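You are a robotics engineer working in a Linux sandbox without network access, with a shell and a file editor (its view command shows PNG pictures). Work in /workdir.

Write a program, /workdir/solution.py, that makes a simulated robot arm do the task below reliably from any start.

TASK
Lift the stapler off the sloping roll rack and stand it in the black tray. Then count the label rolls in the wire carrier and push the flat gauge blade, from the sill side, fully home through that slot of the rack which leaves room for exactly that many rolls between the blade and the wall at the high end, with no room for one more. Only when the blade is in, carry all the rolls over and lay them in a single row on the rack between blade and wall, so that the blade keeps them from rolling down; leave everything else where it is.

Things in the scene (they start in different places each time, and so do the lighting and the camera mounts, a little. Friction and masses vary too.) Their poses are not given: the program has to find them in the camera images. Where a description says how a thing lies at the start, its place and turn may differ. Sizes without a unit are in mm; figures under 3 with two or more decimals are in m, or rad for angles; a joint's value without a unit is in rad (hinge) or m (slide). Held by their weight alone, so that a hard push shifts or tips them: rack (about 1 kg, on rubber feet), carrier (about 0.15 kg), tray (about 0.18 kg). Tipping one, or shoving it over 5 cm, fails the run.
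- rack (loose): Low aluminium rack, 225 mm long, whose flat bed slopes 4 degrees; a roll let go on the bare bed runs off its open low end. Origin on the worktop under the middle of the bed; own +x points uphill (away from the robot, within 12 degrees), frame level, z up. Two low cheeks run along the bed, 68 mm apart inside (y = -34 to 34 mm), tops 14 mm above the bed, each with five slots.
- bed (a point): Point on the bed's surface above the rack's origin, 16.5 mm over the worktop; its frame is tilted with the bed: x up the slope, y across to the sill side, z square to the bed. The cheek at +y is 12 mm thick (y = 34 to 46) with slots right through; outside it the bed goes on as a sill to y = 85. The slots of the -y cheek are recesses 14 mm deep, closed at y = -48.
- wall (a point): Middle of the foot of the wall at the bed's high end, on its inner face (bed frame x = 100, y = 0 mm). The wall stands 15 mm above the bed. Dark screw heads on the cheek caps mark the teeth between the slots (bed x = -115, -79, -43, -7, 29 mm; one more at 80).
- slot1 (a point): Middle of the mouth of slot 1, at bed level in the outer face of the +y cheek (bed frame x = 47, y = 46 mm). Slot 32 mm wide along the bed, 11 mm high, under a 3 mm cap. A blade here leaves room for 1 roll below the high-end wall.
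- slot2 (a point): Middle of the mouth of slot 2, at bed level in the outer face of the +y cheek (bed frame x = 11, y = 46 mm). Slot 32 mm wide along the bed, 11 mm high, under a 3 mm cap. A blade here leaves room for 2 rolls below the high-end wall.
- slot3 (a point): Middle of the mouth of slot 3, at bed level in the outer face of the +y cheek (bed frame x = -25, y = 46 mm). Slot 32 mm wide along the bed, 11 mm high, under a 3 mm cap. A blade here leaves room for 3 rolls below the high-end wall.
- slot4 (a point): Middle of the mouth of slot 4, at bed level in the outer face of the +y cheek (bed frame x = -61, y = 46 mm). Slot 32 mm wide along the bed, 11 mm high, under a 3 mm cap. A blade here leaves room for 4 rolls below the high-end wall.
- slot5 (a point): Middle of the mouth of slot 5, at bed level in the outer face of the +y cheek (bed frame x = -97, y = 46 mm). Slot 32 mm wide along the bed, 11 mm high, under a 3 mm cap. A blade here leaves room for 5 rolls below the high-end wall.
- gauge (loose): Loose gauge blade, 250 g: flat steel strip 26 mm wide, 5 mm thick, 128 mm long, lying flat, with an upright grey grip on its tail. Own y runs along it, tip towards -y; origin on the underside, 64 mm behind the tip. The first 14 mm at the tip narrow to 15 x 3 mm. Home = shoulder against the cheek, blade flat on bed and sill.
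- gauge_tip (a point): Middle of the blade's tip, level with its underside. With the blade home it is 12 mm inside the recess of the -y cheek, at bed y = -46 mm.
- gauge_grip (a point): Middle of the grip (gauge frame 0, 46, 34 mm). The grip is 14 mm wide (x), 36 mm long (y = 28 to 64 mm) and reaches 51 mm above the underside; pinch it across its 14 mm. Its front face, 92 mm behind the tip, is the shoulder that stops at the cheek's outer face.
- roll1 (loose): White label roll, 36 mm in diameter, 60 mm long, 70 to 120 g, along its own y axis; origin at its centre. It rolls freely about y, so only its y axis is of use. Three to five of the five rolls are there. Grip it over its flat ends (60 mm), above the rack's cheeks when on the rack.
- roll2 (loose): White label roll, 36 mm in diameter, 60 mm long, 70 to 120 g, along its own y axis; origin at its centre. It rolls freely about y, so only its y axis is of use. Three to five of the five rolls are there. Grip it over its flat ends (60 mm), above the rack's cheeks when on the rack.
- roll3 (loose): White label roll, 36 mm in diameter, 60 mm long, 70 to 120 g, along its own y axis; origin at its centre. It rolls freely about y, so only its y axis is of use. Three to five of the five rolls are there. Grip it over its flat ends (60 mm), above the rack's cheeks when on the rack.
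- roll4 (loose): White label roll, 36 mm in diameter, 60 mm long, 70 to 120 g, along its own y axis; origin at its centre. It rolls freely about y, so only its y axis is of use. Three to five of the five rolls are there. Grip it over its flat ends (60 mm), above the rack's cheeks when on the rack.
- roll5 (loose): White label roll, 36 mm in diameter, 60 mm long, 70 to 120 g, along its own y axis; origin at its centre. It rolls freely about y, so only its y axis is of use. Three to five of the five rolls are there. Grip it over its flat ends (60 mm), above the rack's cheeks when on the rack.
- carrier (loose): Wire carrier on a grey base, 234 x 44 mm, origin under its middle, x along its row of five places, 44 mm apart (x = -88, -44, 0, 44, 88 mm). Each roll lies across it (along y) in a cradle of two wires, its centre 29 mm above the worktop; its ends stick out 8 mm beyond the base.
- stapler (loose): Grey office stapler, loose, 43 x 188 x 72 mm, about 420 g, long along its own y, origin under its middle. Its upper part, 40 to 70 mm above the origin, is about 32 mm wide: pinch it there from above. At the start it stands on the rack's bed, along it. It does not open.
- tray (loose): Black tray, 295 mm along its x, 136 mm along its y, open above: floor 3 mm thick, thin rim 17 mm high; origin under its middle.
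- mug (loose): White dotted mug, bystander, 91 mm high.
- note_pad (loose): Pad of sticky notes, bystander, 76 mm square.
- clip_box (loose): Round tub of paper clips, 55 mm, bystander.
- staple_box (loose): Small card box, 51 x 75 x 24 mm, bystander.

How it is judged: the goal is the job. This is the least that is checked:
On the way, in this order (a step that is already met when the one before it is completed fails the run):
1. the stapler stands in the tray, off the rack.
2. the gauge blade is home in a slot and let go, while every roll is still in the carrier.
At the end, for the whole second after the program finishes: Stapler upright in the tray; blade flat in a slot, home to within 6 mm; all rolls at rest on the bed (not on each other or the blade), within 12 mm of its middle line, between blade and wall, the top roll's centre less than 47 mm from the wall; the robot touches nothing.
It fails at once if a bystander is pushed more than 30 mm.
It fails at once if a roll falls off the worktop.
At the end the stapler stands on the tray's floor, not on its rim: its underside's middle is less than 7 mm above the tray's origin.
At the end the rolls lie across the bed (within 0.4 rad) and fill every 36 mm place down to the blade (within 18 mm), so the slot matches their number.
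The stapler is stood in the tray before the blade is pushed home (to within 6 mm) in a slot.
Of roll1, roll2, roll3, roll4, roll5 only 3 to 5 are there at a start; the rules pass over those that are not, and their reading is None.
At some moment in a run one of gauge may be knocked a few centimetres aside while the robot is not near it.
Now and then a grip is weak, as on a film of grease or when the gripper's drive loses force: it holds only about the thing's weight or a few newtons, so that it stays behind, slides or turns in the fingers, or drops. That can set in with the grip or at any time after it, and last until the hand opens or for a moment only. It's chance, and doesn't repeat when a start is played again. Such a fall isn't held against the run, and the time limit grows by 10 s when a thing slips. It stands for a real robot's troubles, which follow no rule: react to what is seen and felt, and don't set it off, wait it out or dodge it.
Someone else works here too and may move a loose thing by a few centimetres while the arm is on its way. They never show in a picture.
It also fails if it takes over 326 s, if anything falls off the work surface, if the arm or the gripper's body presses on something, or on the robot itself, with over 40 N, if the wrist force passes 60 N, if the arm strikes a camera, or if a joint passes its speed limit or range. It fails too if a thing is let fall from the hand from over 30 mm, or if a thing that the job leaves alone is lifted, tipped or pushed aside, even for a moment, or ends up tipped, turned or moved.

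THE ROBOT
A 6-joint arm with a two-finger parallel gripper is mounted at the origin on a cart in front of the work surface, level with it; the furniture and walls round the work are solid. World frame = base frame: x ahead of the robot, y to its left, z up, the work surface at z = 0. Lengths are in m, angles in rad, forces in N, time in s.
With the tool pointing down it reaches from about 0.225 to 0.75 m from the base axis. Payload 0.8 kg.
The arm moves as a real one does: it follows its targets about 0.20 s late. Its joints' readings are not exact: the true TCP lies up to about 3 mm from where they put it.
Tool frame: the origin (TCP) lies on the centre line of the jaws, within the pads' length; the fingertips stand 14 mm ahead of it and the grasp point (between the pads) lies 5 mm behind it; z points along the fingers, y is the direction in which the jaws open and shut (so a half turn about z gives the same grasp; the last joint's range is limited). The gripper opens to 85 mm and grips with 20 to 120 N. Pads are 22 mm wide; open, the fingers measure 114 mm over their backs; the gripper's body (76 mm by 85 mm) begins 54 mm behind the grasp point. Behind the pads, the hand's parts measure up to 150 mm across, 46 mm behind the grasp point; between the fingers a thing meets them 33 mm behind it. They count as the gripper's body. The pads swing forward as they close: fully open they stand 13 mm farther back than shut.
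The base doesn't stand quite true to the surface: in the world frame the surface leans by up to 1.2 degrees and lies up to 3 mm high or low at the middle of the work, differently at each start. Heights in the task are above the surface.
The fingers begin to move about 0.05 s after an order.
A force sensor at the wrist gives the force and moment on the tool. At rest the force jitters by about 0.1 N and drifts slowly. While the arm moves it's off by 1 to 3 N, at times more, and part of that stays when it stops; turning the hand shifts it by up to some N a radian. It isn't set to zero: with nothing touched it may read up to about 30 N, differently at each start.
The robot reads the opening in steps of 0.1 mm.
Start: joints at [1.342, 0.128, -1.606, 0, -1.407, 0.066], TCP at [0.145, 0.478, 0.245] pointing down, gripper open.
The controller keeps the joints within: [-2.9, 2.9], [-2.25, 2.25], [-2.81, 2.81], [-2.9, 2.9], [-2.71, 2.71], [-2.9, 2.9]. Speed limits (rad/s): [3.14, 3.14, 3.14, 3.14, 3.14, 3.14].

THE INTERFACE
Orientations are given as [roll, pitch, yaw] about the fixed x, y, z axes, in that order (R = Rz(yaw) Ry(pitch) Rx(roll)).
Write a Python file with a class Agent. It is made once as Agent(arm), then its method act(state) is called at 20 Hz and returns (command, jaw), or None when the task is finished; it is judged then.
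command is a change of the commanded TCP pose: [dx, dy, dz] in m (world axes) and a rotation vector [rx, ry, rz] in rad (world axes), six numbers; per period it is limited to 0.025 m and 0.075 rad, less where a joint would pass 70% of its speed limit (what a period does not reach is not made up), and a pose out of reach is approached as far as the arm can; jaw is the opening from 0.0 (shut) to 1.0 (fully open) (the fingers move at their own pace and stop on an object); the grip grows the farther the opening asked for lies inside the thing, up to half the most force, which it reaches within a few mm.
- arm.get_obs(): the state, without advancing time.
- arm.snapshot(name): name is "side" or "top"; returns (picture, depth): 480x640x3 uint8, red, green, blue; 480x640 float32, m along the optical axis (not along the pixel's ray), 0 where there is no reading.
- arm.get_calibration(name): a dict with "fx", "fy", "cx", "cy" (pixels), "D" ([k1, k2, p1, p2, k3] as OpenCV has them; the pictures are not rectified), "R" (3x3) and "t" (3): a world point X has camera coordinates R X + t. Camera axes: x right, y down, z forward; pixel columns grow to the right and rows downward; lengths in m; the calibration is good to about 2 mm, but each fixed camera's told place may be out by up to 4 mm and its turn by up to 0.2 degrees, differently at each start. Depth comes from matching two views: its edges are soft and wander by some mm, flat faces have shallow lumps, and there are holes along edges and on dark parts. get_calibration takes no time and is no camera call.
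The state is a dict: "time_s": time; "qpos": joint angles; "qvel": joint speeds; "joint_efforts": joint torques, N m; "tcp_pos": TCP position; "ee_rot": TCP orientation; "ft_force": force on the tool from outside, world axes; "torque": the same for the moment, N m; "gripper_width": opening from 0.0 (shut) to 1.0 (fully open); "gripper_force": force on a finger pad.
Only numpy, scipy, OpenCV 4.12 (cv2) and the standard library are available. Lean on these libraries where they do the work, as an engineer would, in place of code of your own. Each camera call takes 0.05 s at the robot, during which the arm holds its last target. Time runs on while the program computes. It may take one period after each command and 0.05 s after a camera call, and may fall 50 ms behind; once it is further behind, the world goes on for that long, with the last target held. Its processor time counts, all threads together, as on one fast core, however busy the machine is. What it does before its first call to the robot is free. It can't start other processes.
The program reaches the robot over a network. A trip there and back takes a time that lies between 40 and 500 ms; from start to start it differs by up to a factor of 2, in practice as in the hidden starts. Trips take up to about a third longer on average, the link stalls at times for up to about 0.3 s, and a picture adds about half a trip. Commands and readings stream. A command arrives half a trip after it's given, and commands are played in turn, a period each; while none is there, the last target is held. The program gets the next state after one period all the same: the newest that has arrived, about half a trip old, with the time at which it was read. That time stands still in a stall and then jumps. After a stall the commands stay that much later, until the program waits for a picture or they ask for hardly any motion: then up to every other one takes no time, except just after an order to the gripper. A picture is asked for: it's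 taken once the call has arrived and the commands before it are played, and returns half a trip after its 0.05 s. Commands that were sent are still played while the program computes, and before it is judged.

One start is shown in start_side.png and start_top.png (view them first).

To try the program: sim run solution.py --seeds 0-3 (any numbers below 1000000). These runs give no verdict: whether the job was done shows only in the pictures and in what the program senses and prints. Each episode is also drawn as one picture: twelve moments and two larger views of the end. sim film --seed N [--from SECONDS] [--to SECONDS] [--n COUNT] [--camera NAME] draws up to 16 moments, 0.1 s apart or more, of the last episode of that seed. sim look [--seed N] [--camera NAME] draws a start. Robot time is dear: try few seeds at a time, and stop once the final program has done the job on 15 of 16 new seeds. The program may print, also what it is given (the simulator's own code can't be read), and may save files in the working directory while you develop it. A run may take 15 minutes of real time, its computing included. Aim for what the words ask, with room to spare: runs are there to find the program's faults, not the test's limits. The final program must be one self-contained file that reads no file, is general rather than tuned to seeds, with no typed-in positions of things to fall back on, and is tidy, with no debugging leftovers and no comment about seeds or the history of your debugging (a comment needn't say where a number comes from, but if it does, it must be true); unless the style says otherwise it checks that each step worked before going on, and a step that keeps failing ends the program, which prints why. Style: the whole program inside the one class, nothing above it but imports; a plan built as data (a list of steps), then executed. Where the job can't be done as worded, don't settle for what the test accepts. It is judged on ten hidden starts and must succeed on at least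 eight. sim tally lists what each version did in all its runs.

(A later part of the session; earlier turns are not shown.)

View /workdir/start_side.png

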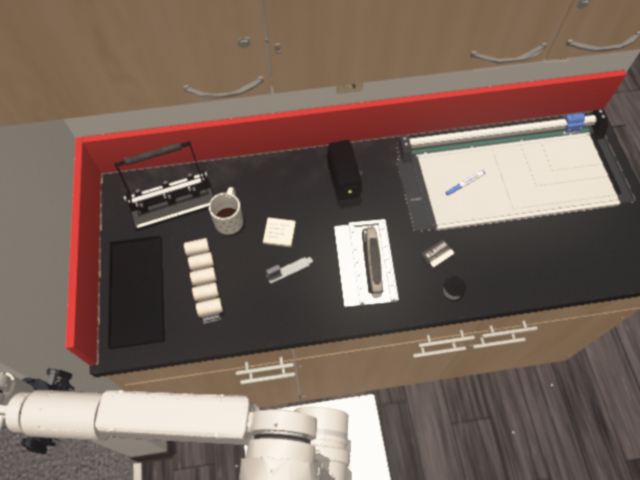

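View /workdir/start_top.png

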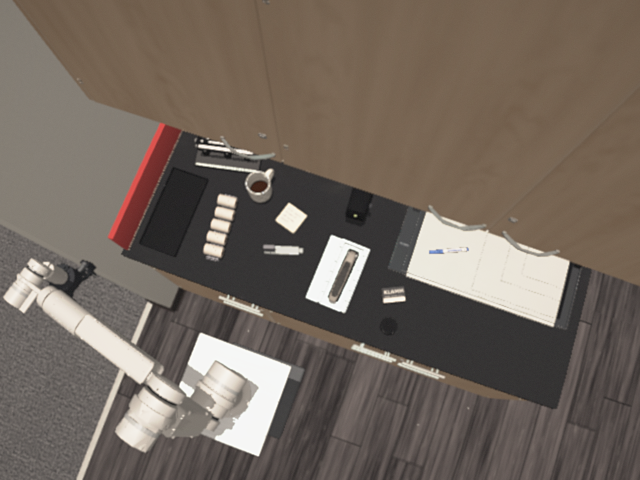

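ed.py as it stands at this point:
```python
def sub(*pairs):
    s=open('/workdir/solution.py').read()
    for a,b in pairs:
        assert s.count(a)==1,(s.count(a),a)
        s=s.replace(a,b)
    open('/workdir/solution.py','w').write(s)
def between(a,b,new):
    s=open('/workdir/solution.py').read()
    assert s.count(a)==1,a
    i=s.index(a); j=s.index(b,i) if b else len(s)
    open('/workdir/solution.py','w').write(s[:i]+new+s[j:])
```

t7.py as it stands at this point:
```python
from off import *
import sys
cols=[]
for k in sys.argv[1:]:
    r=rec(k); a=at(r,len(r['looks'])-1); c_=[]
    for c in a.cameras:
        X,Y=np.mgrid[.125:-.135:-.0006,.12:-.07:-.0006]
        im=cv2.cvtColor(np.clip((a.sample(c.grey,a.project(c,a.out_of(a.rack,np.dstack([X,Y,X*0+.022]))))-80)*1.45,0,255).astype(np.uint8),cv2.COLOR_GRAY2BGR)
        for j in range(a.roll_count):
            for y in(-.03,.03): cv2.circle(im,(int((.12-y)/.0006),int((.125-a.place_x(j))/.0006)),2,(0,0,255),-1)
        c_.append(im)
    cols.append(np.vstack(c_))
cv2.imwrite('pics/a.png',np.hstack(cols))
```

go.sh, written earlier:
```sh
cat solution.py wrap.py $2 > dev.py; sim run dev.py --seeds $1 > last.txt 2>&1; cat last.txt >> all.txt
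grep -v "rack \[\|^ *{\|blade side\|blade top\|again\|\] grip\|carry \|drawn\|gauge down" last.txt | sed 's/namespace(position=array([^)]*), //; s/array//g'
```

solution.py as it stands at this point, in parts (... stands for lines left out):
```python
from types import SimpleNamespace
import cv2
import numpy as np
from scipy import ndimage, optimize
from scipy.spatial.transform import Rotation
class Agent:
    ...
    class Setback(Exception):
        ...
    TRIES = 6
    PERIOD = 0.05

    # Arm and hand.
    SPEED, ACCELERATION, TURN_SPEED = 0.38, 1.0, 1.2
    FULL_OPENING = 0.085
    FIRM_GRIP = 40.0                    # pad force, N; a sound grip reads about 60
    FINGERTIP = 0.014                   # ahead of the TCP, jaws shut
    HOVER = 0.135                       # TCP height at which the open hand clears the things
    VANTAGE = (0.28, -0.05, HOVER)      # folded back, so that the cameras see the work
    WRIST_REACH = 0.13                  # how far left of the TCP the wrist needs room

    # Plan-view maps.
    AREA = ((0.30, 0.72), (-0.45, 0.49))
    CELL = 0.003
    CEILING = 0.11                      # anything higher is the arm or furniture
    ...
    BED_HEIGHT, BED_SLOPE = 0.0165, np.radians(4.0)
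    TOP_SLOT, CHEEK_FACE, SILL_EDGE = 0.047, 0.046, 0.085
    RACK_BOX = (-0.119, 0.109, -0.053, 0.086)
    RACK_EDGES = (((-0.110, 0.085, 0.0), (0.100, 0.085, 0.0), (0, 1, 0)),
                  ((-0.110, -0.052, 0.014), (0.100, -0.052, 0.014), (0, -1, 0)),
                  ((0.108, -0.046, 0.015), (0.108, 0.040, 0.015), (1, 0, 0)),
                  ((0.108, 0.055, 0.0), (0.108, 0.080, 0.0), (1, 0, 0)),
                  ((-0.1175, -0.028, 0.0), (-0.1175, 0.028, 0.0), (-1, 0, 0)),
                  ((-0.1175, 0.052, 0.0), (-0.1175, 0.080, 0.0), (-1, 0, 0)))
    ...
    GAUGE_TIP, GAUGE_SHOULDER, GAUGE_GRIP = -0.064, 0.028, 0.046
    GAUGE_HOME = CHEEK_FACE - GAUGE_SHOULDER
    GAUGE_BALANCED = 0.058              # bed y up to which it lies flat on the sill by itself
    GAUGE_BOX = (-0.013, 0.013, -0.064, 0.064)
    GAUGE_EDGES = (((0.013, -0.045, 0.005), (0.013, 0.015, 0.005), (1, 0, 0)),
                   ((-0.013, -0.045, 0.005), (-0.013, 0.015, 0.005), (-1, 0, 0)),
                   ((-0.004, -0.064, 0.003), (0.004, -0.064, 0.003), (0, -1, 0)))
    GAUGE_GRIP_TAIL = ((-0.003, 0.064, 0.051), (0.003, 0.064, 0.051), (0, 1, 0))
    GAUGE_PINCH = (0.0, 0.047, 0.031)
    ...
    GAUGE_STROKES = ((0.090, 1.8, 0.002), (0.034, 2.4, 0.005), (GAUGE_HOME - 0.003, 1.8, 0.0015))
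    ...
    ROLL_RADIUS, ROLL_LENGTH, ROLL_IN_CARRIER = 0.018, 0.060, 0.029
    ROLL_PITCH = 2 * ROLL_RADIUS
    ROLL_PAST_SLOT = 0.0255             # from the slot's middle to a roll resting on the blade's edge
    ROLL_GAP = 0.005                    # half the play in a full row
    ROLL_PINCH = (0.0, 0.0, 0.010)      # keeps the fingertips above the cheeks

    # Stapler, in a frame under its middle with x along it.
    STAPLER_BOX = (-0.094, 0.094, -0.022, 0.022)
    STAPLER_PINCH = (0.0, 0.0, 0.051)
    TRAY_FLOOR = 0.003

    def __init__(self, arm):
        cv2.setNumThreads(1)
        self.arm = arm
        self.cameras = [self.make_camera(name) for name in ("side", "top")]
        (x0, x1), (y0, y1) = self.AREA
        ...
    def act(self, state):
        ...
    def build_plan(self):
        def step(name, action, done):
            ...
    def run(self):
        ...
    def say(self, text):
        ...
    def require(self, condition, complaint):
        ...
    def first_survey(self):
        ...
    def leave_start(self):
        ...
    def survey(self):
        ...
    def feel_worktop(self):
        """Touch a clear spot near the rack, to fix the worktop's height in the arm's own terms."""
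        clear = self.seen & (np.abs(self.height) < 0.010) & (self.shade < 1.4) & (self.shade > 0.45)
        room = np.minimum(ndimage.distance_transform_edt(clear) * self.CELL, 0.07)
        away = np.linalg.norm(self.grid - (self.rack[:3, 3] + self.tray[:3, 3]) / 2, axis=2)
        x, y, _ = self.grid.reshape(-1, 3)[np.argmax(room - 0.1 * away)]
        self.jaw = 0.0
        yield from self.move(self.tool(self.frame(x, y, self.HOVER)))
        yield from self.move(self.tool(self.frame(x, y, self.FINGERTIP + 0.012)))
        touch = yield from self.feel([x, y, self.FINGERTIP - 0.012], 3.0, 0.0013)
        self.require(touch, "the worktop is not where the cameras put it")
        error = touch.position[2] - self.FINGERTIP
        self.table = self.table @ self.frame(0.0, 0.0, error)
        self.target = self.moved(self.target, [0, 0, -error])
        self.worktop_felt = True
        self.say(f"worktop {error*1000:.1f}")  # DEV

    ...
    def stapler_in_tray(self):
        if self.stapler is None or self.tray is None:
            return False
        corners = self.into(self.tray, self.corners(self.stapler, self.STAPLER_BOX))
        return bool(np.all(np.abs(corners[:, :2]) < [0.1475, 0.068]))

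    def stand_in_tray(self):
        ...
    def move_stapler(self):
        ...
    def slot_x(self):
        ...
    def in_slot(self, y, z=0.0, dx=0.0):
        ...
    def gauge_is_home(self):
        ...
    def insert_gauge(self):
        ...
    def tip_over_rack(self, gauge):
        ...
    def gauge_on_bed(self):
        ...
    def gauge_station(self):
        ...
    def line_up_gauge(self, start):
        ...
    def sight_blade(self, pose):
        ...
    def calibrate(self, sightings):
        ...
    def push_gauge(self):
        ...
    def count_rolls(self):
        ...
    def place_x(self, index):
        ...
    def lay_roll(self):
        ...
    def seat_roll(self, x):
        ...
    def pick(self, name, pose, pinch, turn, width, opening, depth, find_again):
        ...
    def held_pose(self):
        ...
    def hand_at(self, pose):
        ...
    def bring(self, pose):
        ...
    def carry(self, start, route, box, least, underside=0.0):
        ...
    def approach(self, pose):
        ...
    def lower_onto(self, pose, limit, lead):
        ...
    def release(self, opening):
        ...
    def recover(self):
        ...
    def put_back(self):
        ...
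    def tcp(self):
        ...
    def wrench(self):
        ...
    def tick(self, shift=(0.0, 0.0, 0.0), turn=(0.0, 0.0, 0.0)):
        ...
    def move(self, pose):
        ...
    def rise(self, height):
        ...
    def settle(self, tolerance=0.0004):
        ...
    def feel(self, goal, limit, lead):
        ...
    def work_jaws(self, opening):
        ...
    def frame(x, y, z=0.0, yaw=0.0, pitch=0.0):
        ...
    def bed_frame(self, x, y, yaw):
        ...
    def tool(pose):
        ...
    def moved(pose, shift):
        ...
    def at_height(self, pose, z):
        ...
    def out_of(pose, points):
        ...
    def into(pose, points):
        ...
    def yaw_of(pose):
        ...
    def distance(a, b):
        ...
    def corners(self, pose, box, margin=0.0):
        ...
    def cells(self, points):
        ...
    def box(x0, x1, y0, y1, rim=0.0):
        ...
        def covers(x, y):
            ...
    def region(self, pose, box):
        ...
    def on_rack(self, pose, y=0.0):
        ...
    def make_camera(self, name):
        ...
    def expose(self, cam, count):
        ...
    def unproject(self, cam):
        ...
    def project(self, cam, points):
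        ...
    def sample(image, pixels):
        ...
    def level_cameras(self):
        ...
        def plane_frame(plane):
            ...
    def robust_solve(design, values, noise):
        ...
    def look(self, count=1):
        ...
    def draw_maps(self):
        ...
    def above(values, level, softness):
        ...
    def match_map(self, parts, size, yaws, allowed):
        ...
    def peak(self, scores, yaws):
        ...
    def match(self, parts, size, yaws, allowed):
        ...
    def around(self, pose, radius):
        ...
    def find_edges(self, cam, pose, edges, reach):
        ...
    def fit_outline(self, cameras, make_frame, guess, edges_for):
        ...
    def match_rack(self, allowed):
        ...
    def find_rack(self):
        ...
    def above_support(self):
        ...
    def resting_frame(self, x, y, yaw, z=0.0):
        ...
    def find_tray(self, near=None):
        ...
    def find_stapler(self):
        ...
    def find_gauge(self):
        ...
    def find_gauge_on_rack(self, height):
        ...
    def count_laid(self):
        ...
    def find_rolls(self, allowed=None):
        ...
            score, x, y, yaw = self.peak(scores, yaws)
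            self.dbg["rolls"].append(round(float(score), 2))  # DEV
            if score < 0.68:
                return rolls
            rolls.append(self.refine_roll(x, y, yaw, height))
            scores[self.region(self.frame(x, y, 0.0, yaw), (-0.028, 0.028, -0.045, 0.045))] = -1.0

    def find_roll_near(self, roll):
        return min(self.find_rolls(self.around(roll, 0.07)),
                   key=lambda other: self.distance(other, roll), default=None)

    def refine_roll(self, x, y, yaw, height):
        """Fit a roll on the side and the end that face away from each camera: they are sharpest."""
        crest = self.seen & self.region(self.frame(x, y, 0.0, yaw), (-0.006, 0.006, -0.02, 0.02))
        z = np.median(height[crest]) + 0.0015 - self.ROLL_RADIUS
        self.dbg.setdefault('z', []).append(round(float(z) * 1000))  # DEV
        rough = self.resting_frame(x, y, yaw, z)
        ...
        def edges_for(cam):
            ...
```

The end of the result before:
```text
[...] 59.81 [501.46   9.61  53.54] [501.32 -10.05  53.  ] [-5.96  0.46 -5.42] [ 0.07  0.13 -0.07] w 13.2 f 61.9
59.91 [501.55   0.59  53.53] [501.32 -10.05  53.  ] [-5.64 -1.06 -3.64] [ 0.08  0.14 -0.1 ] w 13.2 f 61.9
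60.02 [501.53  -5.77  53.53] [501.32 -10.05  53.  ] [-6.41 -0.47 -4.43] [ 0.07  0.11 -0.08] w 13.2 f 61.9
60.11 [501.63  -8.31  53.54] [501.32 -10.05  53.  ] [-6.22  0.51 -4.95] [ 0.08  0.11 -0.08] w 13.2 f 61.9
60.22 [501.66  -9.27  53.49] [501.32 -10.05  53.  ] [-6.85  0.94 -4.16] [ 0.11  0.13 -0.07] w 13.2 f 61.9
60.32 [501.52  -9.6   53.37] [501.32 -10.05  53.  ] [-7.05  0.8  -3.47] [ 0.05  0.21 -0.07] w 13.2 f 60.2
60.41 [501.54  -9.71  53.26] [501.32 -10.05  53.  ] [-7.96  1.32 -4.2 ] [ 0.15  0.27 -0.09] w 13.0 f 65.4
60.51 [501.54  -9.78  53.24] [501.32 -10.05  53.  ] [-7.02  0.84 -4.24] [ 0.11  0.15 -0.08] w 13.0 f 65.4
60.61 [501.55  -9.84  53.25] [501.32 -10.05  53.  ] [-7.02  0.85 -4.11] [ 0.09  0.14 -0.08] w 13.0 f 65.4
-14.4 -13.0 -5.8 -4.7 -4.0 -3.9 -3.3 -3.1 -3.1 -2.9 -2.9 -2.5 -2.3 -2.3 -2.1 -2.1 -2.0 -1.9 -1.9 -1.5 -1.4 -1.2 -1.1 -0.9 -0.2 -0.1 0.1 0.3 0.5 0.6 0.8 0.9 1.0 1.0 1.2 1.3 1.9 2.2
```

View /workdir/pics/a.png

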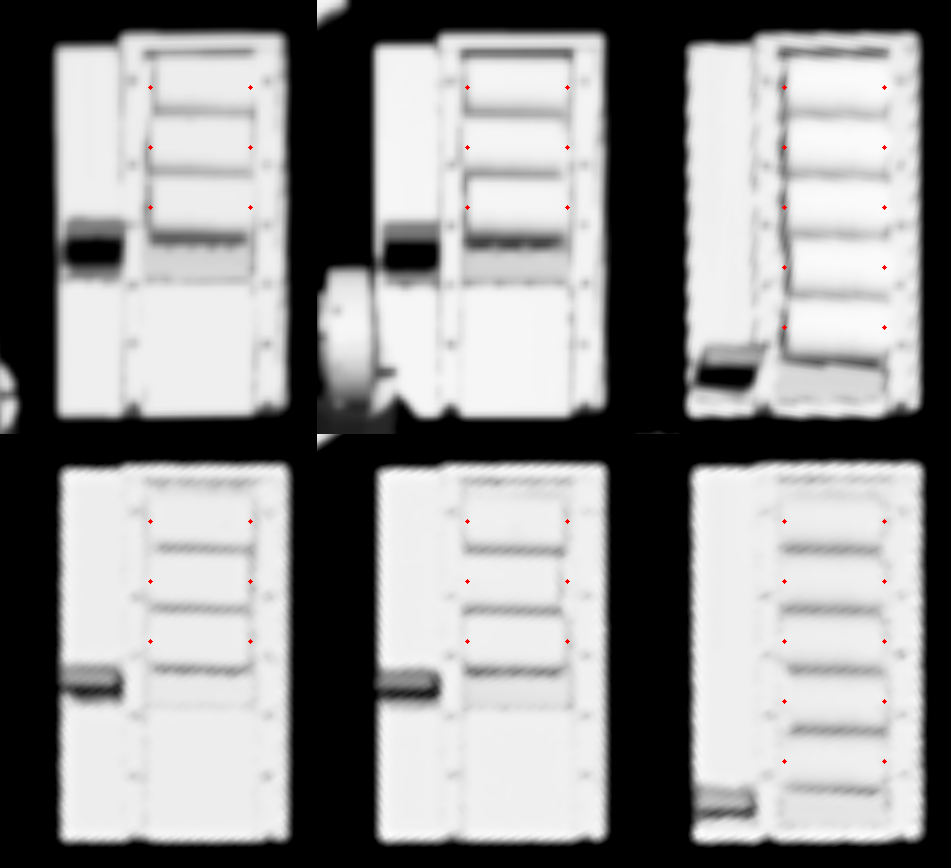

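```bash
cd /workdir; python3 - <<'E'
from ed import *
sub(("VANTAGE = (0.28, -0.05, HOVER)","VANTAGE = (0.25, -0.04, HOVER)"),
("""        room = np.minimum(""","""        if self.tray is not None:
            clear &= ~self.region(self.tray, self.TRAY_BOX)
        room = np.minimum("""),
("(self.rack[:3, 3] + self.tray[:3, 3]) / 2","self.gauge_station()[:3, 3]"),
("    TRAY_FLOOR = 0.003","    TRAY_BOX, TRAY_FLOOR = (-0.1475, 0.1475, -0.068, 0.068), 0.003"),
("""        corners = self.into(self.tray, self.corners(self.stapler, self.STAPLER_BOX))
        return bool(np.all(np.abs(corners[:, :2]) < [0.1475, 0.068]))""","""        x, y, _ = self.into(self.tray, self.corners(self.stapler, self.STAPLER_BOX)).T
        return self.box(*self.TRAY_BOX)(x, y).all()"""),
)
E
grep -v "# DEV" solution.py | sed -n 1,470p
```

```text
from types import SimpleNamespace

import cv2
import numpy as np
from scipy import ndimage, optimize
from scipy.spatial.transform import Rotation


class Agent:
    """Stands the stapler in the tray, slides the gauge into the rack and lays the rolls above it.

    The job is a list of steps, each with an action and a test. After every action the arm
    withdraws, looks, and takes up the first step whose test is not met. Actions are generators
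    that yield one command per period. Lengths are in m. Poses are 4x4 matrices in the table
    frame: the world frame tilted and raised so that the worktop is z = 0.
    """

    class Setback(Exception):
        """An action did not go as expected; the scene has to be looked at afresh."""

    TRIES = 6
    PERIOD = 0.05

    # Arm and hand.
    SPEED, ACCELERATION, TURN_SPEED = 0.38, 1.0, 1.2
    FULL_OPENING = 0.085
    FIRM_GRIP = 40.0                    # pad force, N; a sound grip reads about 60
    FINGERTIP = 0.014                   # ahead of the TCP, jaws shut
    HOVER = 0.135                       # TCP height at which the open hand clears the things
    VANTAGE = (0.25, -0.04, HOVER)      # folded back, so that the cameras see the work
    WRIST_REACH = 0.13                  # how far left of the TCP the wrist needs room

    # Plan-view maps.
    AREA = ((0.30, 0.72), (-0.45, 0.49))
    CELL = 0.003
    CEILING = 0.11                      # anything higher is the arm or furniture

    # Rack, in the bed frame. An outline edge is (start, end, outward normal).
    BED_HEIGHT, BED_SLOPE = 0.0165, np.radians(4.0)
    TOP_SLOT, CHEEK_FACE, SILL_EDGE = 0.047, 0.046, 0.085
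    RACK_BOX = (-0.119, 0.109, -0.053, 0.086)
    RACK_EDGES = (((-0.110, 0.085, 0.0), (0.100, 0.085, 0.0), (0, 1, 0)),
                  ((-0.110, -0.052, 0.014), (0.100, -0.052, 0.014), (0, -1, 0)),
                  ((0.108, -0.046, 0.015), (0.108, 0.040, 0.015), (1, 0, 0)),
                  ((0.108, 0.055, 0.0), (0.108, 0.080, 0.0), (1, 0, 0)),
                  ((-0.1175, -0.028, 0.0), (-0.1175, 0.028, 0.0), (-1, 0, 0)),
                  ((-0.1175, 0.052, 0.0), (-0.1175, 0.080, 0.0), (-1, 0, 0)))

    # Gauge, in its own frame.
    GAUGE_TIP, GAUGE_SHOULDER, GAUGE_GRIP = -0.064, 0.028, 0.046
    GAUGE_HOME = CHEEK_FACE - GAUGE_SHOULDER
    GAUGE_BALANCED = 0.058              # bed y up to which it lies flat on the sill by itself
    GAUGE_BOX = (-0.013, 0.013, -0.064, 0.064)
    GAUGE_EDGES = (((0.013, -0.045, 0.005), (0.013, 0.015, 0.005), (1, 0, 0)),
                   ((-0.013, -0.045, 0.005), (-0.013, 0.015, 0.005), (-1, 0, 0)),
                   ((-0.004, -0.064, 0.003), (0.004, -0.064, 0.003), (0, -1, 0)))
    GAUGE_GRIP_TAIL = ((-0.003, 0.064, 0.051), (0.003, 0.064, 0.051), (0, 1, 0))
    GAUGE_PINCH = (0.0, 0.047, 0.031)
    # Through the near cheek, across the bed, into the far cheek: (bed y reached, force, lead).
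    # The forces lie below the 3 N or so that turn the rack.
    GAUGE_STROKES = ((0.090, 1.8, 0.002), (0.034, 2.4, 0.005), (GAUGE_HOME - 0.003, 1.8, 0.0015))

    # Rolls, in a frame at the centre.
    ROLL_RADIUS, ROLL_LENGTH, ROLL_IN_CARRIER = 0.018, 0.060, 0.029
    ROLL_PITCH = 2 * ROLL_RADIUS
    ROLL_PAST_SLOT = 0.0255             # from the slot's middle to a roll resting on the blade's edge
    ROLL_GAP = 0.005                    # half the play in a full row
    ROLL_PINCH = (0.0, 0.0, 0.010)      # keeps the fingertips above the cheeks

    # Stapler, in a frame under its middle with x along it.
    STAPLER_BOX = (-0.094, 0.094, -0.022, 0.022)
    STAPLER_PINCH = (0.0, 0.0, 0.051)
    TRAY_BOX, TRAY_FLOOR = (-0.1475, 0.1475, -0.068, 0.068), 0.003

    def __init__(self, arm):
        cv2.setNumThreads(1)
        self.arm = arm
        self.cameras = [self.make_camera(name) for name in ("side", "top")]
        (x0, x1), (y0, y1) = self.AREA
        x, y = np.mgrid[x0:x1:self.CELL, y0:y1:self.CELL]
        self.grid = np.dstack([x, y, np.zeros_like(x)])
        self.table = None               # table frame in the world
        self.target = None              # commanded TCP pose
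        self.jaw = 1.0
        self.held = None
        self.worktop_felt = False
        self.roll_count = None
        self.job = self.run()

    def act(self, state):
        self.state = state
        command = next(self.job, None)
        return None if command is None else (command, self.jaw)

    # ------------------------------------------------------------------ the plan

    def build_plan(self):
        def step(name, action, done):
            return SimpleNamespace(name=name, action=action, done=done, tries=0)

        return [
            step("feel the worktop", self.feel_worktop, lambda: self.worktop_felt),
            step("stand the stapler in the tray", self.move_stapler, self.stapler_in_tray),
            step("count the rolls", self.count_rolls, lambda: self.roll_count is not None),
            step("push the gauge home", self.insert_gauge, self.gauge_is_home),
        ] + [
            step(f"lay roll {k}", self.lay_roll, lambda k=k: self.laid >= min(k, self.roll_count))
            for k in range(1, 6)
        ]

    def run(self):
        plan = self.build_plan()
        try:
            self.first_survey()
            yield from self.leave_start()
            while True:
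                yield from self.survey()
                step = next((step for step in plan if not step.done()), None)
                if step is None:
                    self.say(f"done: {self.laid} rolls lie between blade and wall")
                    return
                if step.tries == self.TRIES:
                    raise self.Setback(f"could not {step.name} in {self.TRIES} tries")
                step.tries += 1
                self.say(step.name)
                try:
                    yield from step.action()
                except self.Setback as setback:
                    self.say(f"setback: {setback}")
                    yield from self.recover()
        except self.Setback as setback:
            self.say(f"giving up: {setback}")

    def say(self, text):
        print(f"[{self.state['time_s']:6.1f} s] {text}")

    def require(self, condition, complaint):
        if not condition:
            raise self.Setback(complaint)

    # ------------------------------------------------------------------ surveying

    def first_survey(self):
        """Level the cameras on the worktop, make them agree on the rack, find the side wall."""
        self.table = self.level_cameras()
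        self.target = self.tcp()
        rough = self.match_rack(self.seen)
        fits = [self.fit_outline([cam], self.bed_frame, rough, lambda cam: self.RACK_EDGES)
                for cam in self.cameras]
        self.require(all(fit is not None for fit in fits), "the rack's outline is not visible")
        for cam, fit in zip(self.cameras, fits):
            cam.pose[:2, 3] += (np.mean(fits, axis=0) - fit)[:2]
        self.rack = self.bed_frame(*np.mean(fits, axis=0))
        side = self.cameras[0]
        x, y, z = side.points[side.depth > 0].T
        wall = y[(x > 0.35) & (x < 0.55) & (y > 0) & (z > 0.25) & (z < 0.45)]
        self.wall_y = np.median(wall) if len(wall) > 100 else np.inf
        self.relief = self.height.copy()

    def leave_start(self):
        """Swing away from the side wall before reaching forward."""
        yield from self.move(self.frame(0.0, 0.0, 0.0, -0.2) @ self.moved(self.target, [0, -0.08, 0]))
        yield from self.move(self.tool(self.frame(*self.VANTAGE)))
        yield from self.settle(0.0)

    def survey(self):
        """Withdraw to the vantage pose and find everything again."""
        yield from self.rise(self.HOVER)
        yield from self.move(self.tool(self.frame(*self.VANTAGE)))
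        yield from self.settle()
        self.look(2)
        self.relief = np.where(self.seen, self.height, self.relief)
        self.find_rack()
        self.tray = self.find_tray()
        self.stapler = self.find_stapler()
        self.gauge = self.find_gauge()
        self.laid = self.count_laid()

    # ------------------------------------------------------------------ worktop

    def feel_worktop(self):
        """Touch a clear spot near the rack, to fix the worktop's height in the arm's own terms."""
        clear = self.seen & (np.abs(self.height) < 0.010) & (self.shade < 1.4) & (self.shade > 0.45)
        if self.tray is not None:
            clear &= ~self.region(self.tray, self.TRAY_BOX)
        room = np.minimum(ndimage.distance_transform_edt(clear) * self.CELL, 0.07)
        away = np.linalg.norm(self.grid - self.gauge_station()[:3, 3], axis=2)
        x, y, _ = self.grid.reshape(-1, 3)[np.argmax(room - 0.1 * away)]
        self.jaw = 0.0
        yield from self.move(self.tool(self.frame(x, y, self.HOVER)))
        yield from self.move(self.tool(self.frame(x, y, self.FINGERTIP + 0.012)))
        touch = yield from self.feel([x, y, self.FINGERTIP - 0.012], 3.0, 0.0013)
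        self.require(touch, "the worktop is not where the cameras put it")
        error = touch.position[2] - self.FINGERTIP
        self.table = self.table @ self.frame(0.0, 0.0, error)
        self.target = self.moved(self.target, [0, 0, -error])
        self.worktop_felt = True

    # ------------------------------------------------------------------ stapler

    def stapler_in_tray(self):
        if self.stapler is None or self.tray is None:
            return False
        x, y, _ = self.into(self.tray, self.corners(self.stapler, self.STAPLER_BOX)).T
        return self.box(*self.TRAY_BOX)(x, y).all()

    def stand_in_tray(self):
        """Where the stapler goes: mid-tray, or off to one side if the wrist needs the room."""
        excess = self.tray[1, 3] + self.WRIST_REACH - self.wall_y
        self.require(excess < 0.05, "the tray is too close to the wall for the wrist")
        return self.tray @ self.frame(0.0, -np.clip(excess, 0.0, 0.032), self.TRAY_FLOOR)

    def move_stapler(self):
        self.require(self.stapler is not None, "no upright stapler is to be seen")
        self.require(self.tray is not None, "the tray is not to be seen")
        stapler = self.stapler
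        yield from self.pick("stapler", stapler, self.STAPLER_PINCH, 0.0, 0.032, 0.085, 0.034,
                             self.find_stapler)
        stand = self.stand_in_tray()
        side = np.sign(stand[1, 3] - stapler[1, 3])
        via = self.moved(stand, [0, stapler[1, 3] + side * 0.15 - stand[1, 3], 0])
        route = [via, stand] if abs(stand[1, 3] - stapler[1, 3]) > 0.2 else [stand]
        yield from self.carry(stapler, route, self.STAPLER_BOX, 0.065)
        for last_try in (False, True):
            yield from self.settle()
            self.look()
            tray = self.find_tray(near=self.tray)
            if tray is not None and self.distance(tray, self.tray) > 0.010:
                self.tray = tray
                stand = self.stand_in_tray()
                yield from self.bring(self.at_height(stand, self.held_pose()[2, 3]))
            yield from self.approach(stand)
            yield from self.lower_onto(stand, 5.0, 0.002)
            if self.held_pose()[2, 3] < stand[2, 3] + 0.008 or last_try:
                break
            yield from self.bring(self.moved(stand, [0, 0, 0.060]))
        yield from self.release(0.065)

    # ------------------------------------------------------------------ gauge

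    def slot_x(self):
        return self.TOP_SLOT - self.ROLL_PITCH * (self.roll_count - 1)

    def in_slot(self, y, z=0.0, dx=0.0):
        """Pose of the gauge in line with its slot, its origin at bed y and z."""
        return self.rack @ self.frame(self.slot_x() + dx, y, z)

    def gauge_is_home(self):
        if self.gauge is None:
            return False
        x, y, _ = self.into(self.in_slot(self.GAUGE_HOME), self.gauge[:3, 3])
        return abs(x) < 0.012 and abs(y) < 0.0045

    def insert_gauge(self):
        self.require(self.gauge is not None, "the gauge is not to be seen lying flat")
        gauge = self.gauge
        clear_of_rack = gauge[2, 3] == 0.0 and not self.tip_over_rack(gauge)
        turn = np.pi / 2 if self.yaw_of(gauge) < 1.2 else -np.pi / 2
        yield from self.pick("gauge", gauge, self.GAUGE_PINCH, turn, 0.014,
                             0.060 if clear_of_rack else 0.045, 0.032, self.find_gauge)
        if clear_of_rack:
            yield from self.line_up_gauge(gauge)
        else:
            x, y, _ = self.gauge_on_bed()
            self.require(abs(x - self.slot_x()) < 0.012 and y < self.GAUGE_BALANCED,
                         "the gauge is at the rack but not flat in its slot")
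            yield from self.bring(gauge @ self.frame(0.0, 0.0, 0.002))
        yield from self.push_gauge()
        yield from self.lower_onto(self.rack @ self.frame(*self.gauge_on_bed()[:2]), 4.0, 0.001)
        yield from self.release(0.040)

    def tip_over_rack(self, gauge):
        return self.on_rack(gauge, self.GAUGE_TIP - 0.006)

    def gauge_on_bed(self):
        return self.into(self.rack, self.held_pose()[:3, 3])

    def gauge_station(self):
        """A pose over the bare worktop beside the sill, the blade pointing at the rack."""
        x, y, _ = self.out_of(self.rack, [-0.05, self.SILL_EDGE + 0.085, 0.0])
        return self.frame(x, y, 0.022, self.yaw_of(self.rack))

    def line_up_gauge(self, start):
        """Calibrate the cameras on the held blade, then rest its tip on the sill before the slot."""
        station = self.gauge_station()
        pinch = self.frame(*self.GAUGE_PINCH)
        turned = station @ pinch @ self.frame(0.0, 0.0, 0.0, -0.7) @ np.linalg.inv(pinch)
        yield from self.carry(start, [turned], self.GAUGE_BOX, station[2, 3])
        sightings = []
        for pose in (turned, station):
            yield from self.bring(pose)
            yield from self.settle()
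            self.look(2)
            sightings += self.sight_blade(pose)
        self.calibrate(sightings)
        self.draw_maps()
        self.find_rack()
        before_mouth = self.CHEEK_FACE + 0.008 - self.GAUGE_TIP
        yield from self.bring(self.in_slot(self.SILL_EDGE + 0.018 - self.GAUGE_TIP, 0.014))
        yield from self.bring(self.in_slot(before_mouth, 0.014))
        yield from self.bring(self.in_slot(before_mouth, 0.010))
        touch = yield from self.lower_onto(self.in_slot(before_mouth), 1.8, 0.0012)
        sag = self.gauge_on_bed()[2]
        self.require(touch and sag < 0.007, "the blade does not meet the sill where it should")
        # A blade that hangs lower than assumed was sighted too near the cameras.
        shifts = [sag * (cam.pose - station)[:2, 3] / cam.pose[2, 3] for cam in self.cameras]
        for cam, shift in zip(self.cameras, shifts):
            cam.pose[:2, 3] += shift
        self.rack = self.moved(self.rack, [*np.mean(shifts, axis=0), 0.0])
        yield from self.bring(self.in_slot(before_mouth, sag + 0.0025))

    def sight_blade(self, pose):
        """Per camera: how far the blade's tip is seen from where the arm puts it."""
        tip = [0.0, self.GAUGE_TIP + 0.030, 0.005]
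        sightings, heights = [], []
        for index, cam in enumerate(self.cameras):
            fit = self.fit_outline([cam], lambda x, y, yaw: self.frame(x, y, pose[2, 3], yaw),
                                   [*pose[:2, 3], self.yaw_of(pose)], lambda cam: self.GAUGE_EDGES)
            if fit is None:
                continue
            seen = self.frame(fit[0], fit[1], pose[2, 3], fit[2])
            sightings.append((index, pose[:2, 1], (self.out_of(seen, tip) - self.out_of(pose, tip))[:2]))
            spine = self.out_of(seen, np.linspace([0, -0.045, 0.005], [0, -0.005, 0.005], 20))
            pixels = self.project(cam, spine)
            heights += list(self.sample(cam.points[..., 2], pixels) - spine[:, 2])
        self.require(sightings, "the blade is not to be seen in the hand")
        self.require(-0.009 < np.median(heights) < 0.006, "the blade has tilted in the fingers")
        return sightings

    def calibrate(self, sightings):
        """Split the sightings into a shift of each camera and the gauge's offset in the fingers."""
        design = np.zeros((len(sightings), 2, 5))
        for rows, (index, along, _) in zip(design, sightings):
            rows[:, 2 * index:2 * index + 2] = np.eye(2)
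            rows[:, 4] = along
        design, errors = design.reshape(-1, 5), np.ravel([error for _, _, error in sightings])
        solution, _, rank, _ = np.linalg.lstsq(design, errors, rcond=None)
        self.require(rank == 5 and np.abs(design @ solution - errors).max() < 0.002,
                     "the blade has shifted in the fingers")
        for cam, shift in zip(self.cameras, solution[:4].reshape(2, 2)):
            cam.pose[:2, 3] -= shift
        self.held.grasp = self.frame(0.0, -solution[4]) @ self.held.grasp

    def push_gauge(self):
        """Push until the shoulder stops it, trying a little to either side if it catches before."""
        x0, _, z = self.gauge_on_bed() - [self.slot_x(), 0.0, 0.0]
        for dx in (0.0, 0.002, -0.002, 0.004, -0.004):
            y = self.gauge_on_bed()[1]
            yield from self.bring(self.in_slot(y, z, x0 + dx))
            touch = None
            for end, limit, lead in self.GAUGE_STROKES:
                if end < y - 0.001 and not touch:
                    goal = self.hand_at(self.in_slot(end, z, x0 + dx))[:3, 3]
                    touch = yield from self.feel(goal, limit, lead)
            y = self.gauge_on_bed()[1]
            if y < self.GAUGE_HOME + 0.005:
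                yield from self.bring(self.held_pose() @ self.frame(0.0, 0.0003))
                return
            if self.held.faltered and y < self.GAUGE_BALANCED - 0.010:
                return                  # it can be let go here and gripped afresh
            yield from self.bring(self.in_slot(y + 0.004, z, x0 + dx))
        raise self.Setback("the blade jams short of home")

    # ------------------------------------------------------------------ rolls

    def count_rolls(self):
        first = len(self.find_rolls())
        yield from self.settle()
        self.look(2)
        self.require(len(self.find_rolls()) == first and 3 <= first <= 5, "the count is not certain")
        self.roll_count = first
        self.say(f"{first} rolls: the blade goes into slot {first}")

    def place_x(self, index):
        """Bed x of the roll that rests index places above the blade."""
        return self.slot_x() + self.ROLL_PAST_SLOT + self.ROLL_PITCH * index

    def lay_roll(self):
        rolls = self.find_rolls()
        self.require(rolls, "no roll is left to be seen")
        roll = min(rolls, key=lambda r: (abs(r[2, 3] - self.ROLL_IN_CARRIER) < 1e-6, r[0, 3]))
        yield from self.pick("roll", roll, self.ROLL_PINCH, 0.0, self.ROLL_LENGTH, 0.085, 0.020,
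                             lambda: self.find_roll_near(roll))
        entry_x = max(self.place_x(self.laid), self.slot_x() + 0.05)
        entry = self.rack @ self.frame(entry_x, 0.14)
        box = (-0.022, 0.022, -0.050, 0.050)
        yield from self.carry(roll, [entry], box, 0.056, underside=self.ROLL_RADIUS)
        yield from self.settle()
        self.look()
        self.find_rack()
        laid = self.count_laid()
        self.require(laid < self.roll_count, "the row is full")
        x = self.place_x(laid) + self.ROLL_GAP
        height = max(self.into(self.rack, self.held_pose()[:3, 3])[2], 0.060)
        yield from self.bring(self.rack @ self.frame(max(x, entry_x), 0.14, height))
        yield from self.bring(self.rack @ self.frame(max(x, entry_x), 0.0, height))
        yield from self.seat_roll(x)
        yield from self.release(0.074)

    def seat_roll(self, x):
        """Lower the roll onto the bed, stepping aside from a neighbour, the wall or a cheek."""
        y = 0.0
        yield from self.approach(self.rack @ self.frame(x, y, self.ROLL_RADIUS))
        for _ in range(6):
            touch = yield from self.lower_onto(self.rack @ self.frame(x, y, self.ROLL_RADIUS), 3.0, 0.002)
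            height = self.into(self.rack, self.held_pose()[:3, 3])[2]
            if not touch or height < self.ROLL_RADIUS + 0.003:
                return
            force, torque = touch.force @ self.rack[:3, :3], touch.torque @ self.rack[:3, :3]
            lever = (torque[0] - 0.17 * force[1]) / max(force[2], 1.0)
            if abs(force[0]) > 0.5 * force[2]:
                x += 0.002 * np.sign(force[0])
            elif abs(lever) > 0.015:
                y -= 0.003 * np.sign(lever)
            else:
                return
            yield from self.bring(self.held_pose() @ self.frame(0.0, 0.0, 0.003))
            yield from self.bring(self.rack @ self.frame(x, y, height + 0.003))
        raise self.Setback("the roll does not go down onto the bed")

    # ------------------------------------------------------------------ handling

    def pick(self, name, pose, pinch, turn, width, opening, depth, find_again):
        """Grip a thing at its pinch point, after a last look from close by."""
        grasp = self.tool(self.frame(*pinch, turn))
        hand = pose @ grasp
        self.require(hand[1, 3] + self.WRIST_REACH - 0.015 < self.wall_y, f"the {name} is too near the wall")
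        lookout = self.tool(self.frame(hand[0, 3], min(hand[1, 3] + 0.10, self.wall_y - 0.16),
                                       self.HOVER + 0.01, self.yaw_of(hand)))
        self.jaw = opening / self.FULL_OPENING
        yield from self.move(lookout)
        yield from self.settle()
        self.look()
        again = find_again()
        hidden = again is None and not self.seen[self.around(pose, 0.03)].all()
        self.require(hidden or again is not None and self.distance(again, pose) < 0.010,
                     f"the {name} has moved")
        above = hand @ self.frame(0.0, 0.0, -depth)
        yield from self.move(self.at_height(above, max(above[2, 3] + 0.015, 0.10)))
        yield from self.move(above)
        touch = yield from self.feel(hand[:3, 3], 6.0, 0.003)
        self.require(not touch, f"the fingers met something on the way to the {name}")
        yield from self.work_jaws(0.0)
        found = self.state["gripper_width"] * self.FULL_OPENING
        self.require(abs(found - width) < 0.007, f"the {name} is not between the fingers")
        self.held = SimpleNamespace(name=name, grasp=grasp, width=found, origin=pose, faltered=False)

    def held_pose(self):
        return self.target @ np.linalg.inv(self.held.grasp)

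    def hand_at(self, pose):
        return pose @ self.held.grasp

    def bring(self, pose):
        yield from self.move(self.hand_at(pose))

    def carry(self, start, route, box, least, underside=0.0):
        """Lift the held thing and take it along the route, no higher than what lies beneath asks."""
        stops = [start] + route
        swept = np.zeros(self.height.shape, np.uint8)
        for a, b in zip(stops, stops[1:]):
            outline = np.vstack([self.corners(pose, box, 0.006) for pose in (a, b)])
            cv2.fillConvexPoly(swept, cv2.convexHull(self.cells(outline)), 1)
        cv2.fillConvexPoly(swept, self.cells(self.corners(start, box, 0.015)), 0)
        tallest = np.max(self.relief[swept > 0], initial=0.0)
        height = max(least, 1.2 * tallest + 0.005, start[2, 3] - underside + 0.02) + underside
        yield from self.bring(start @ self.frame(0.0, 0.0, height - start[2, 3]))
        yield from self.settle(0.003)
        self.require(not self.held.faltered, f"the grip on the {self.held.name} gave way in lifting")
        for pose in route:
```

```bash
cd /workdir; python3 - <<'E'
from ed import *
sub(("""        roll = min(rolls, key=lambda r: (abs(r[2, 3] - self.ROLL_IN_CARRIER) < 1e-6, r[0, 3]))
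        yield from self.pick("roll", roll, self.ROLL_PINCH, 0.0, self.ROLL_LENGTH, 0.085, 0.020,
                             lambda: self.find_roll_near(roll))
""","""        # A stray roll first, then those in the carrier from its near end.
        roll = min(rolls, key=lambda pose: (pose[2, 3] == self.ROLL_IN_CARRIER, pose[0, 3]))

        def find_again():
            self.find_rack()
            self.gauge = self.find_gauge_on_rack(self.above_support())
            self.require(self.gauge_is_home(), "the gauge is no longer home")
            return min(self.find_rolls(self.around(roll, 0.07)),
                       key=lambda other: self.distance(other, roll), default=None)

        yield from self.pick("roll", roll, self.ROLL_PINCH, 0.0, self.ROLL_LENGTH, 0.085, 0.020,
                             find_again)
        # Come in from the side and uphill of the blade, where a dropped roll cannot run away.
"""),
("""    def find_roll_near(self, roll):
        return min(self.find_rolls(self.around(roll, 0.07)),
                   key=lambda other: self.distance(other, roll), default=None)

""",""),
("and y < self.GAUGE_BALANCED,\n","and (y < self.GAUGE_BALANCED or self.laid),\n"),
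("torque[0] - 0.17 * force[1]","torque[0] - self.SENSOR_HEIGHT * force[1]"),
("    HOVER = ","    SENSOR_HEIGHT = 0.17                # force sensor above the fingertips, roughly\n    HOVER = "),
('''how far the blade's tip is seen from where the arm puts it."""
        tip = [0.0, self.GAUGE_TIP + 0.030, 0.005]''','''how far the blade is seen from where the arm puts it."""
        spot = [0.0, self.GAUGE_TIP + 0.030, 0.005]'''),
("""            sightings.append((index, pose[:2, 1], (self.out_of(seen, tip) - self.out_of(pose, tip))[:2]))
""","""            error = self.out_of(seen, spot) - self.out_of(pose, spot)
            sightings.append((index, pose[:2, 1], error[:2]))
"""),
('''        """Grip a thing at its pinch point, after a last look from close by."""
''','''        """Grip a thing at its pinch point, after a last look from close by.

        The jaws, turned by turn from the thing's y axis and at the given opening, feel their way
        down the last depth and must close on the given width."""
'''),
("""        self.require(hand[1, 3] + self.WRIST_REACH - 0.015 < self.wall_y, f"the {name} is too near the wall")
""","""        self.require(hand[1, 3] + self.WRIST_REACH - 0.015 < self.wall_y,
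                     f"the {name} is too near the wall")
"""),
("""        side = np.sign(stand[1, 3]""","""        # Get onto the tray's line early, so that the far end keeps clear of the bystanders.
        side = np.sign(stand[1, 3]"""),
("""        for last_try in (False, True):
""","""        # An early touch is the rim, or a stapler that has slid down: look and try once more.
        for last_try in (False, True):
"""),
)
E
cat > fault.py <<'E'

_B=Agent
class Agent(_B):
    def seat_roll(s,x):
        k='%d'%(abs(s.rec['cal']['side']['t'][0])*1e6)
        d={'7895':[(0,.0065),(-.0075,0),(.0075,0)],'37750':[(-.008,0),(0,-.0065),(-.008,0)]}[k][s.laid]
        s.held.grasp=s.frame(*d)@s.held.grasp; s.say('INJECT %s'%(d,))
        yield from super().seat_roll(x)
    def push_gauge(s):
        k='%d'%(abs(s.rec['cal']['side']['t'][0])*1e6)
        if not hasattr(s,'once'):
            s.once=1; s.held.grasp=s.frame(.0045 if k=='7895' else -.0045,0)@s.held.grasp
            yield from s.bring(s.in_slot(*s.gauge_on_bed()[1:]))
        yield from super().push_gauge()
E
time bash go.sh 7,8 fault.py; grep "rack \[" last.txt; python3 t7.py 7895 37750
```

View /workdir/pics/a.png

```text
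seed 7: ran (158.22 s, 8.04 s of it while the program computed)
  peaks (forces smoothed over 0.04 s; joint_speed as a share of its limit): {'wrist_N': 13.1, 'joint_speed': 0.38}; upsets: ['gauge knocked at 14.8 s']
  printed:
    [   5.3 s] feel the worktop
    [  14.1 s] worktop -2.5
    [  16.4 s] stand the stapler in the tray
    [  36.7 s] stapler z 0.2
    [  40.6 s] count the rolls
    [  40.6 s] 3 rolls: the blade goes into slot 3
    [  42.9 s] gauge off home 9.9 193.8
    [  42.9 s] push the gauge home
    [  58.5 s] calib [ 0.93  2.3   0.96  1.61 -3.32] res [-0.02  0.28  0.19  0.06  0.02 -0.28 -0.19 -0.06]
    [  64.1 s] sill [-25.   118.     0.55] force=([-0.24,  0.54,  2.25]), torque=([-0.12,  0.08, -0.03]))
    [  69.3 s] push [-25.    95.56   3.05] force=([0.29, 2.26, 0.4 ]), torque=([ 0.47, -0.04, -0.01]))
    [  80.8 s] push [-23.    17.94   3.05] force=([0.12, 2.08, 0.74]), torque=([ 0.5 , -0.03,  0.01]))
    [  86.2 s] gauge off home -2.1 -0.6
    [  86.2 s] lay roll 1
    [  89.7 s] gauge off home -2.1 -0.7
    [  99.4 s] INJECT (-0.008, 0)
    [ 104.9 s] seat 0.1 force=([-0.98,  0.22,  3.63]), torque=([0.03, 0.12, 0.  ]))
    [ 108.2 s] gauge off home -2.1 -0.5
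    [ 108.2 s] lay roll 2
    [ 112.1 s] gauge off home 1.2 -0.6
    [ 122.0 s] INJECT (0, -0.0065)
    [ 125.1 s] seat 13.7 force=([-1.2 ,  0.49,  3.48]), torque=([ 0.01,  0.16, -0.02]))
    [ 129.4 s] seat 0.1 force=([-1.25,  0.4 ,  5.1 ]), torque=([ 0.08,  0.17, -0.  ]))
    [ 132.8 s] gauge off home 0.8 -0.6
    [ 132.8 s] lay roll 3
    [ 136.4 s] gauge off home -2.1 -0.7
    [ 146.3 s] INJECT (-0.008, 0)
    [ 151.5 s] seat 0.6 force=([-0.53,  0.24,  4.73]), torque=([0.07, 0.06, 0.01]))
    [ 155.0 s] gauge off home -2.1 -0.7
    [ 155.0 s] done: 3 rolls lie between blade and wall
    REC 37750
seed 8: ran (93.07 s, 3.93 s of it while the program computed)
  peaks (forces smoothed over 0.04 s; joint_speed as a share of its limit): {'wrist_N': 13.09, 'joint_speed': 0.37}; upsets: ['gauge knocked at 27.4 s', 'tray was moved 16 mm at 30.1 s']
  printed:
    [   5.2 s] feel the worktop
    [  14.4 s] worktop -4.6
    [  16.7 s] stand the stapler in the tray
    [  37.5 s] stapler z 0.0
    [  41.8 s] count the rolls
    [  41.8 s] 3 rolls: the blade goes into slot 3
    [  44.1 s] gauge off home -1.0 329.8
    [  44.1 s] push the gauge home
    [  60.7 s] setback: the blade has tilted in the fingers
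    [  91.6 s] giving up: the arm does not get any farther
    REC 7895
2 run
    [   5.3 s] rack [ 518.99 -172.73 -108.69]
    [  16.4 s] rack [ 518.99 -172.73 -108.69]
    [  40.6 s] rack [ 519.   -172.74 -108.76]
    [  42.9 s] rack [ 519.   -172.73 -108.79]
    [  58.5 s] rack [ 518.05 -174.8  -108.64]
    [  86.2 s] rack [ 517.88 -174.9  -108.51]
    [  89.7 s] rack [ 517.9  -174.88 -108.34]
    [  98.0 s] rack [ 517.85 -175.01 -109.04]
    [ 108.2 s] rack [ 517.88 -174.9  -108.44]
    [ 112.1 s] rack [ 517.89 -174.88 -108.29]
    [ 120.5 s] rack [ 517.85 -175.02 -109.27]
    [ 132.8 s] rack [ 517.88 -174.92 -108.44]
    [ 136.4 s] rack [ 517.89 -174.88 -108.26]
    [ 144.9 s] rack [ 517.86 -175.01 -109.2 ]
    [ 155.0 s] rack [ 517.88 -174.92 -108.4 ]
    [   5.2 s] rack [ 491.26 -224.23 -174.07]
    [  16.7 s] rack [ 491.27 -224.23 -174.08]
    [  41.8 s] rack [ 491.26 -224.23 -174.13]
    [  44.1 s] rack [ 491.26 -224.23 -174.13]

real	3m53.724s
user	0m0.039s
sys	0m0.013s
```

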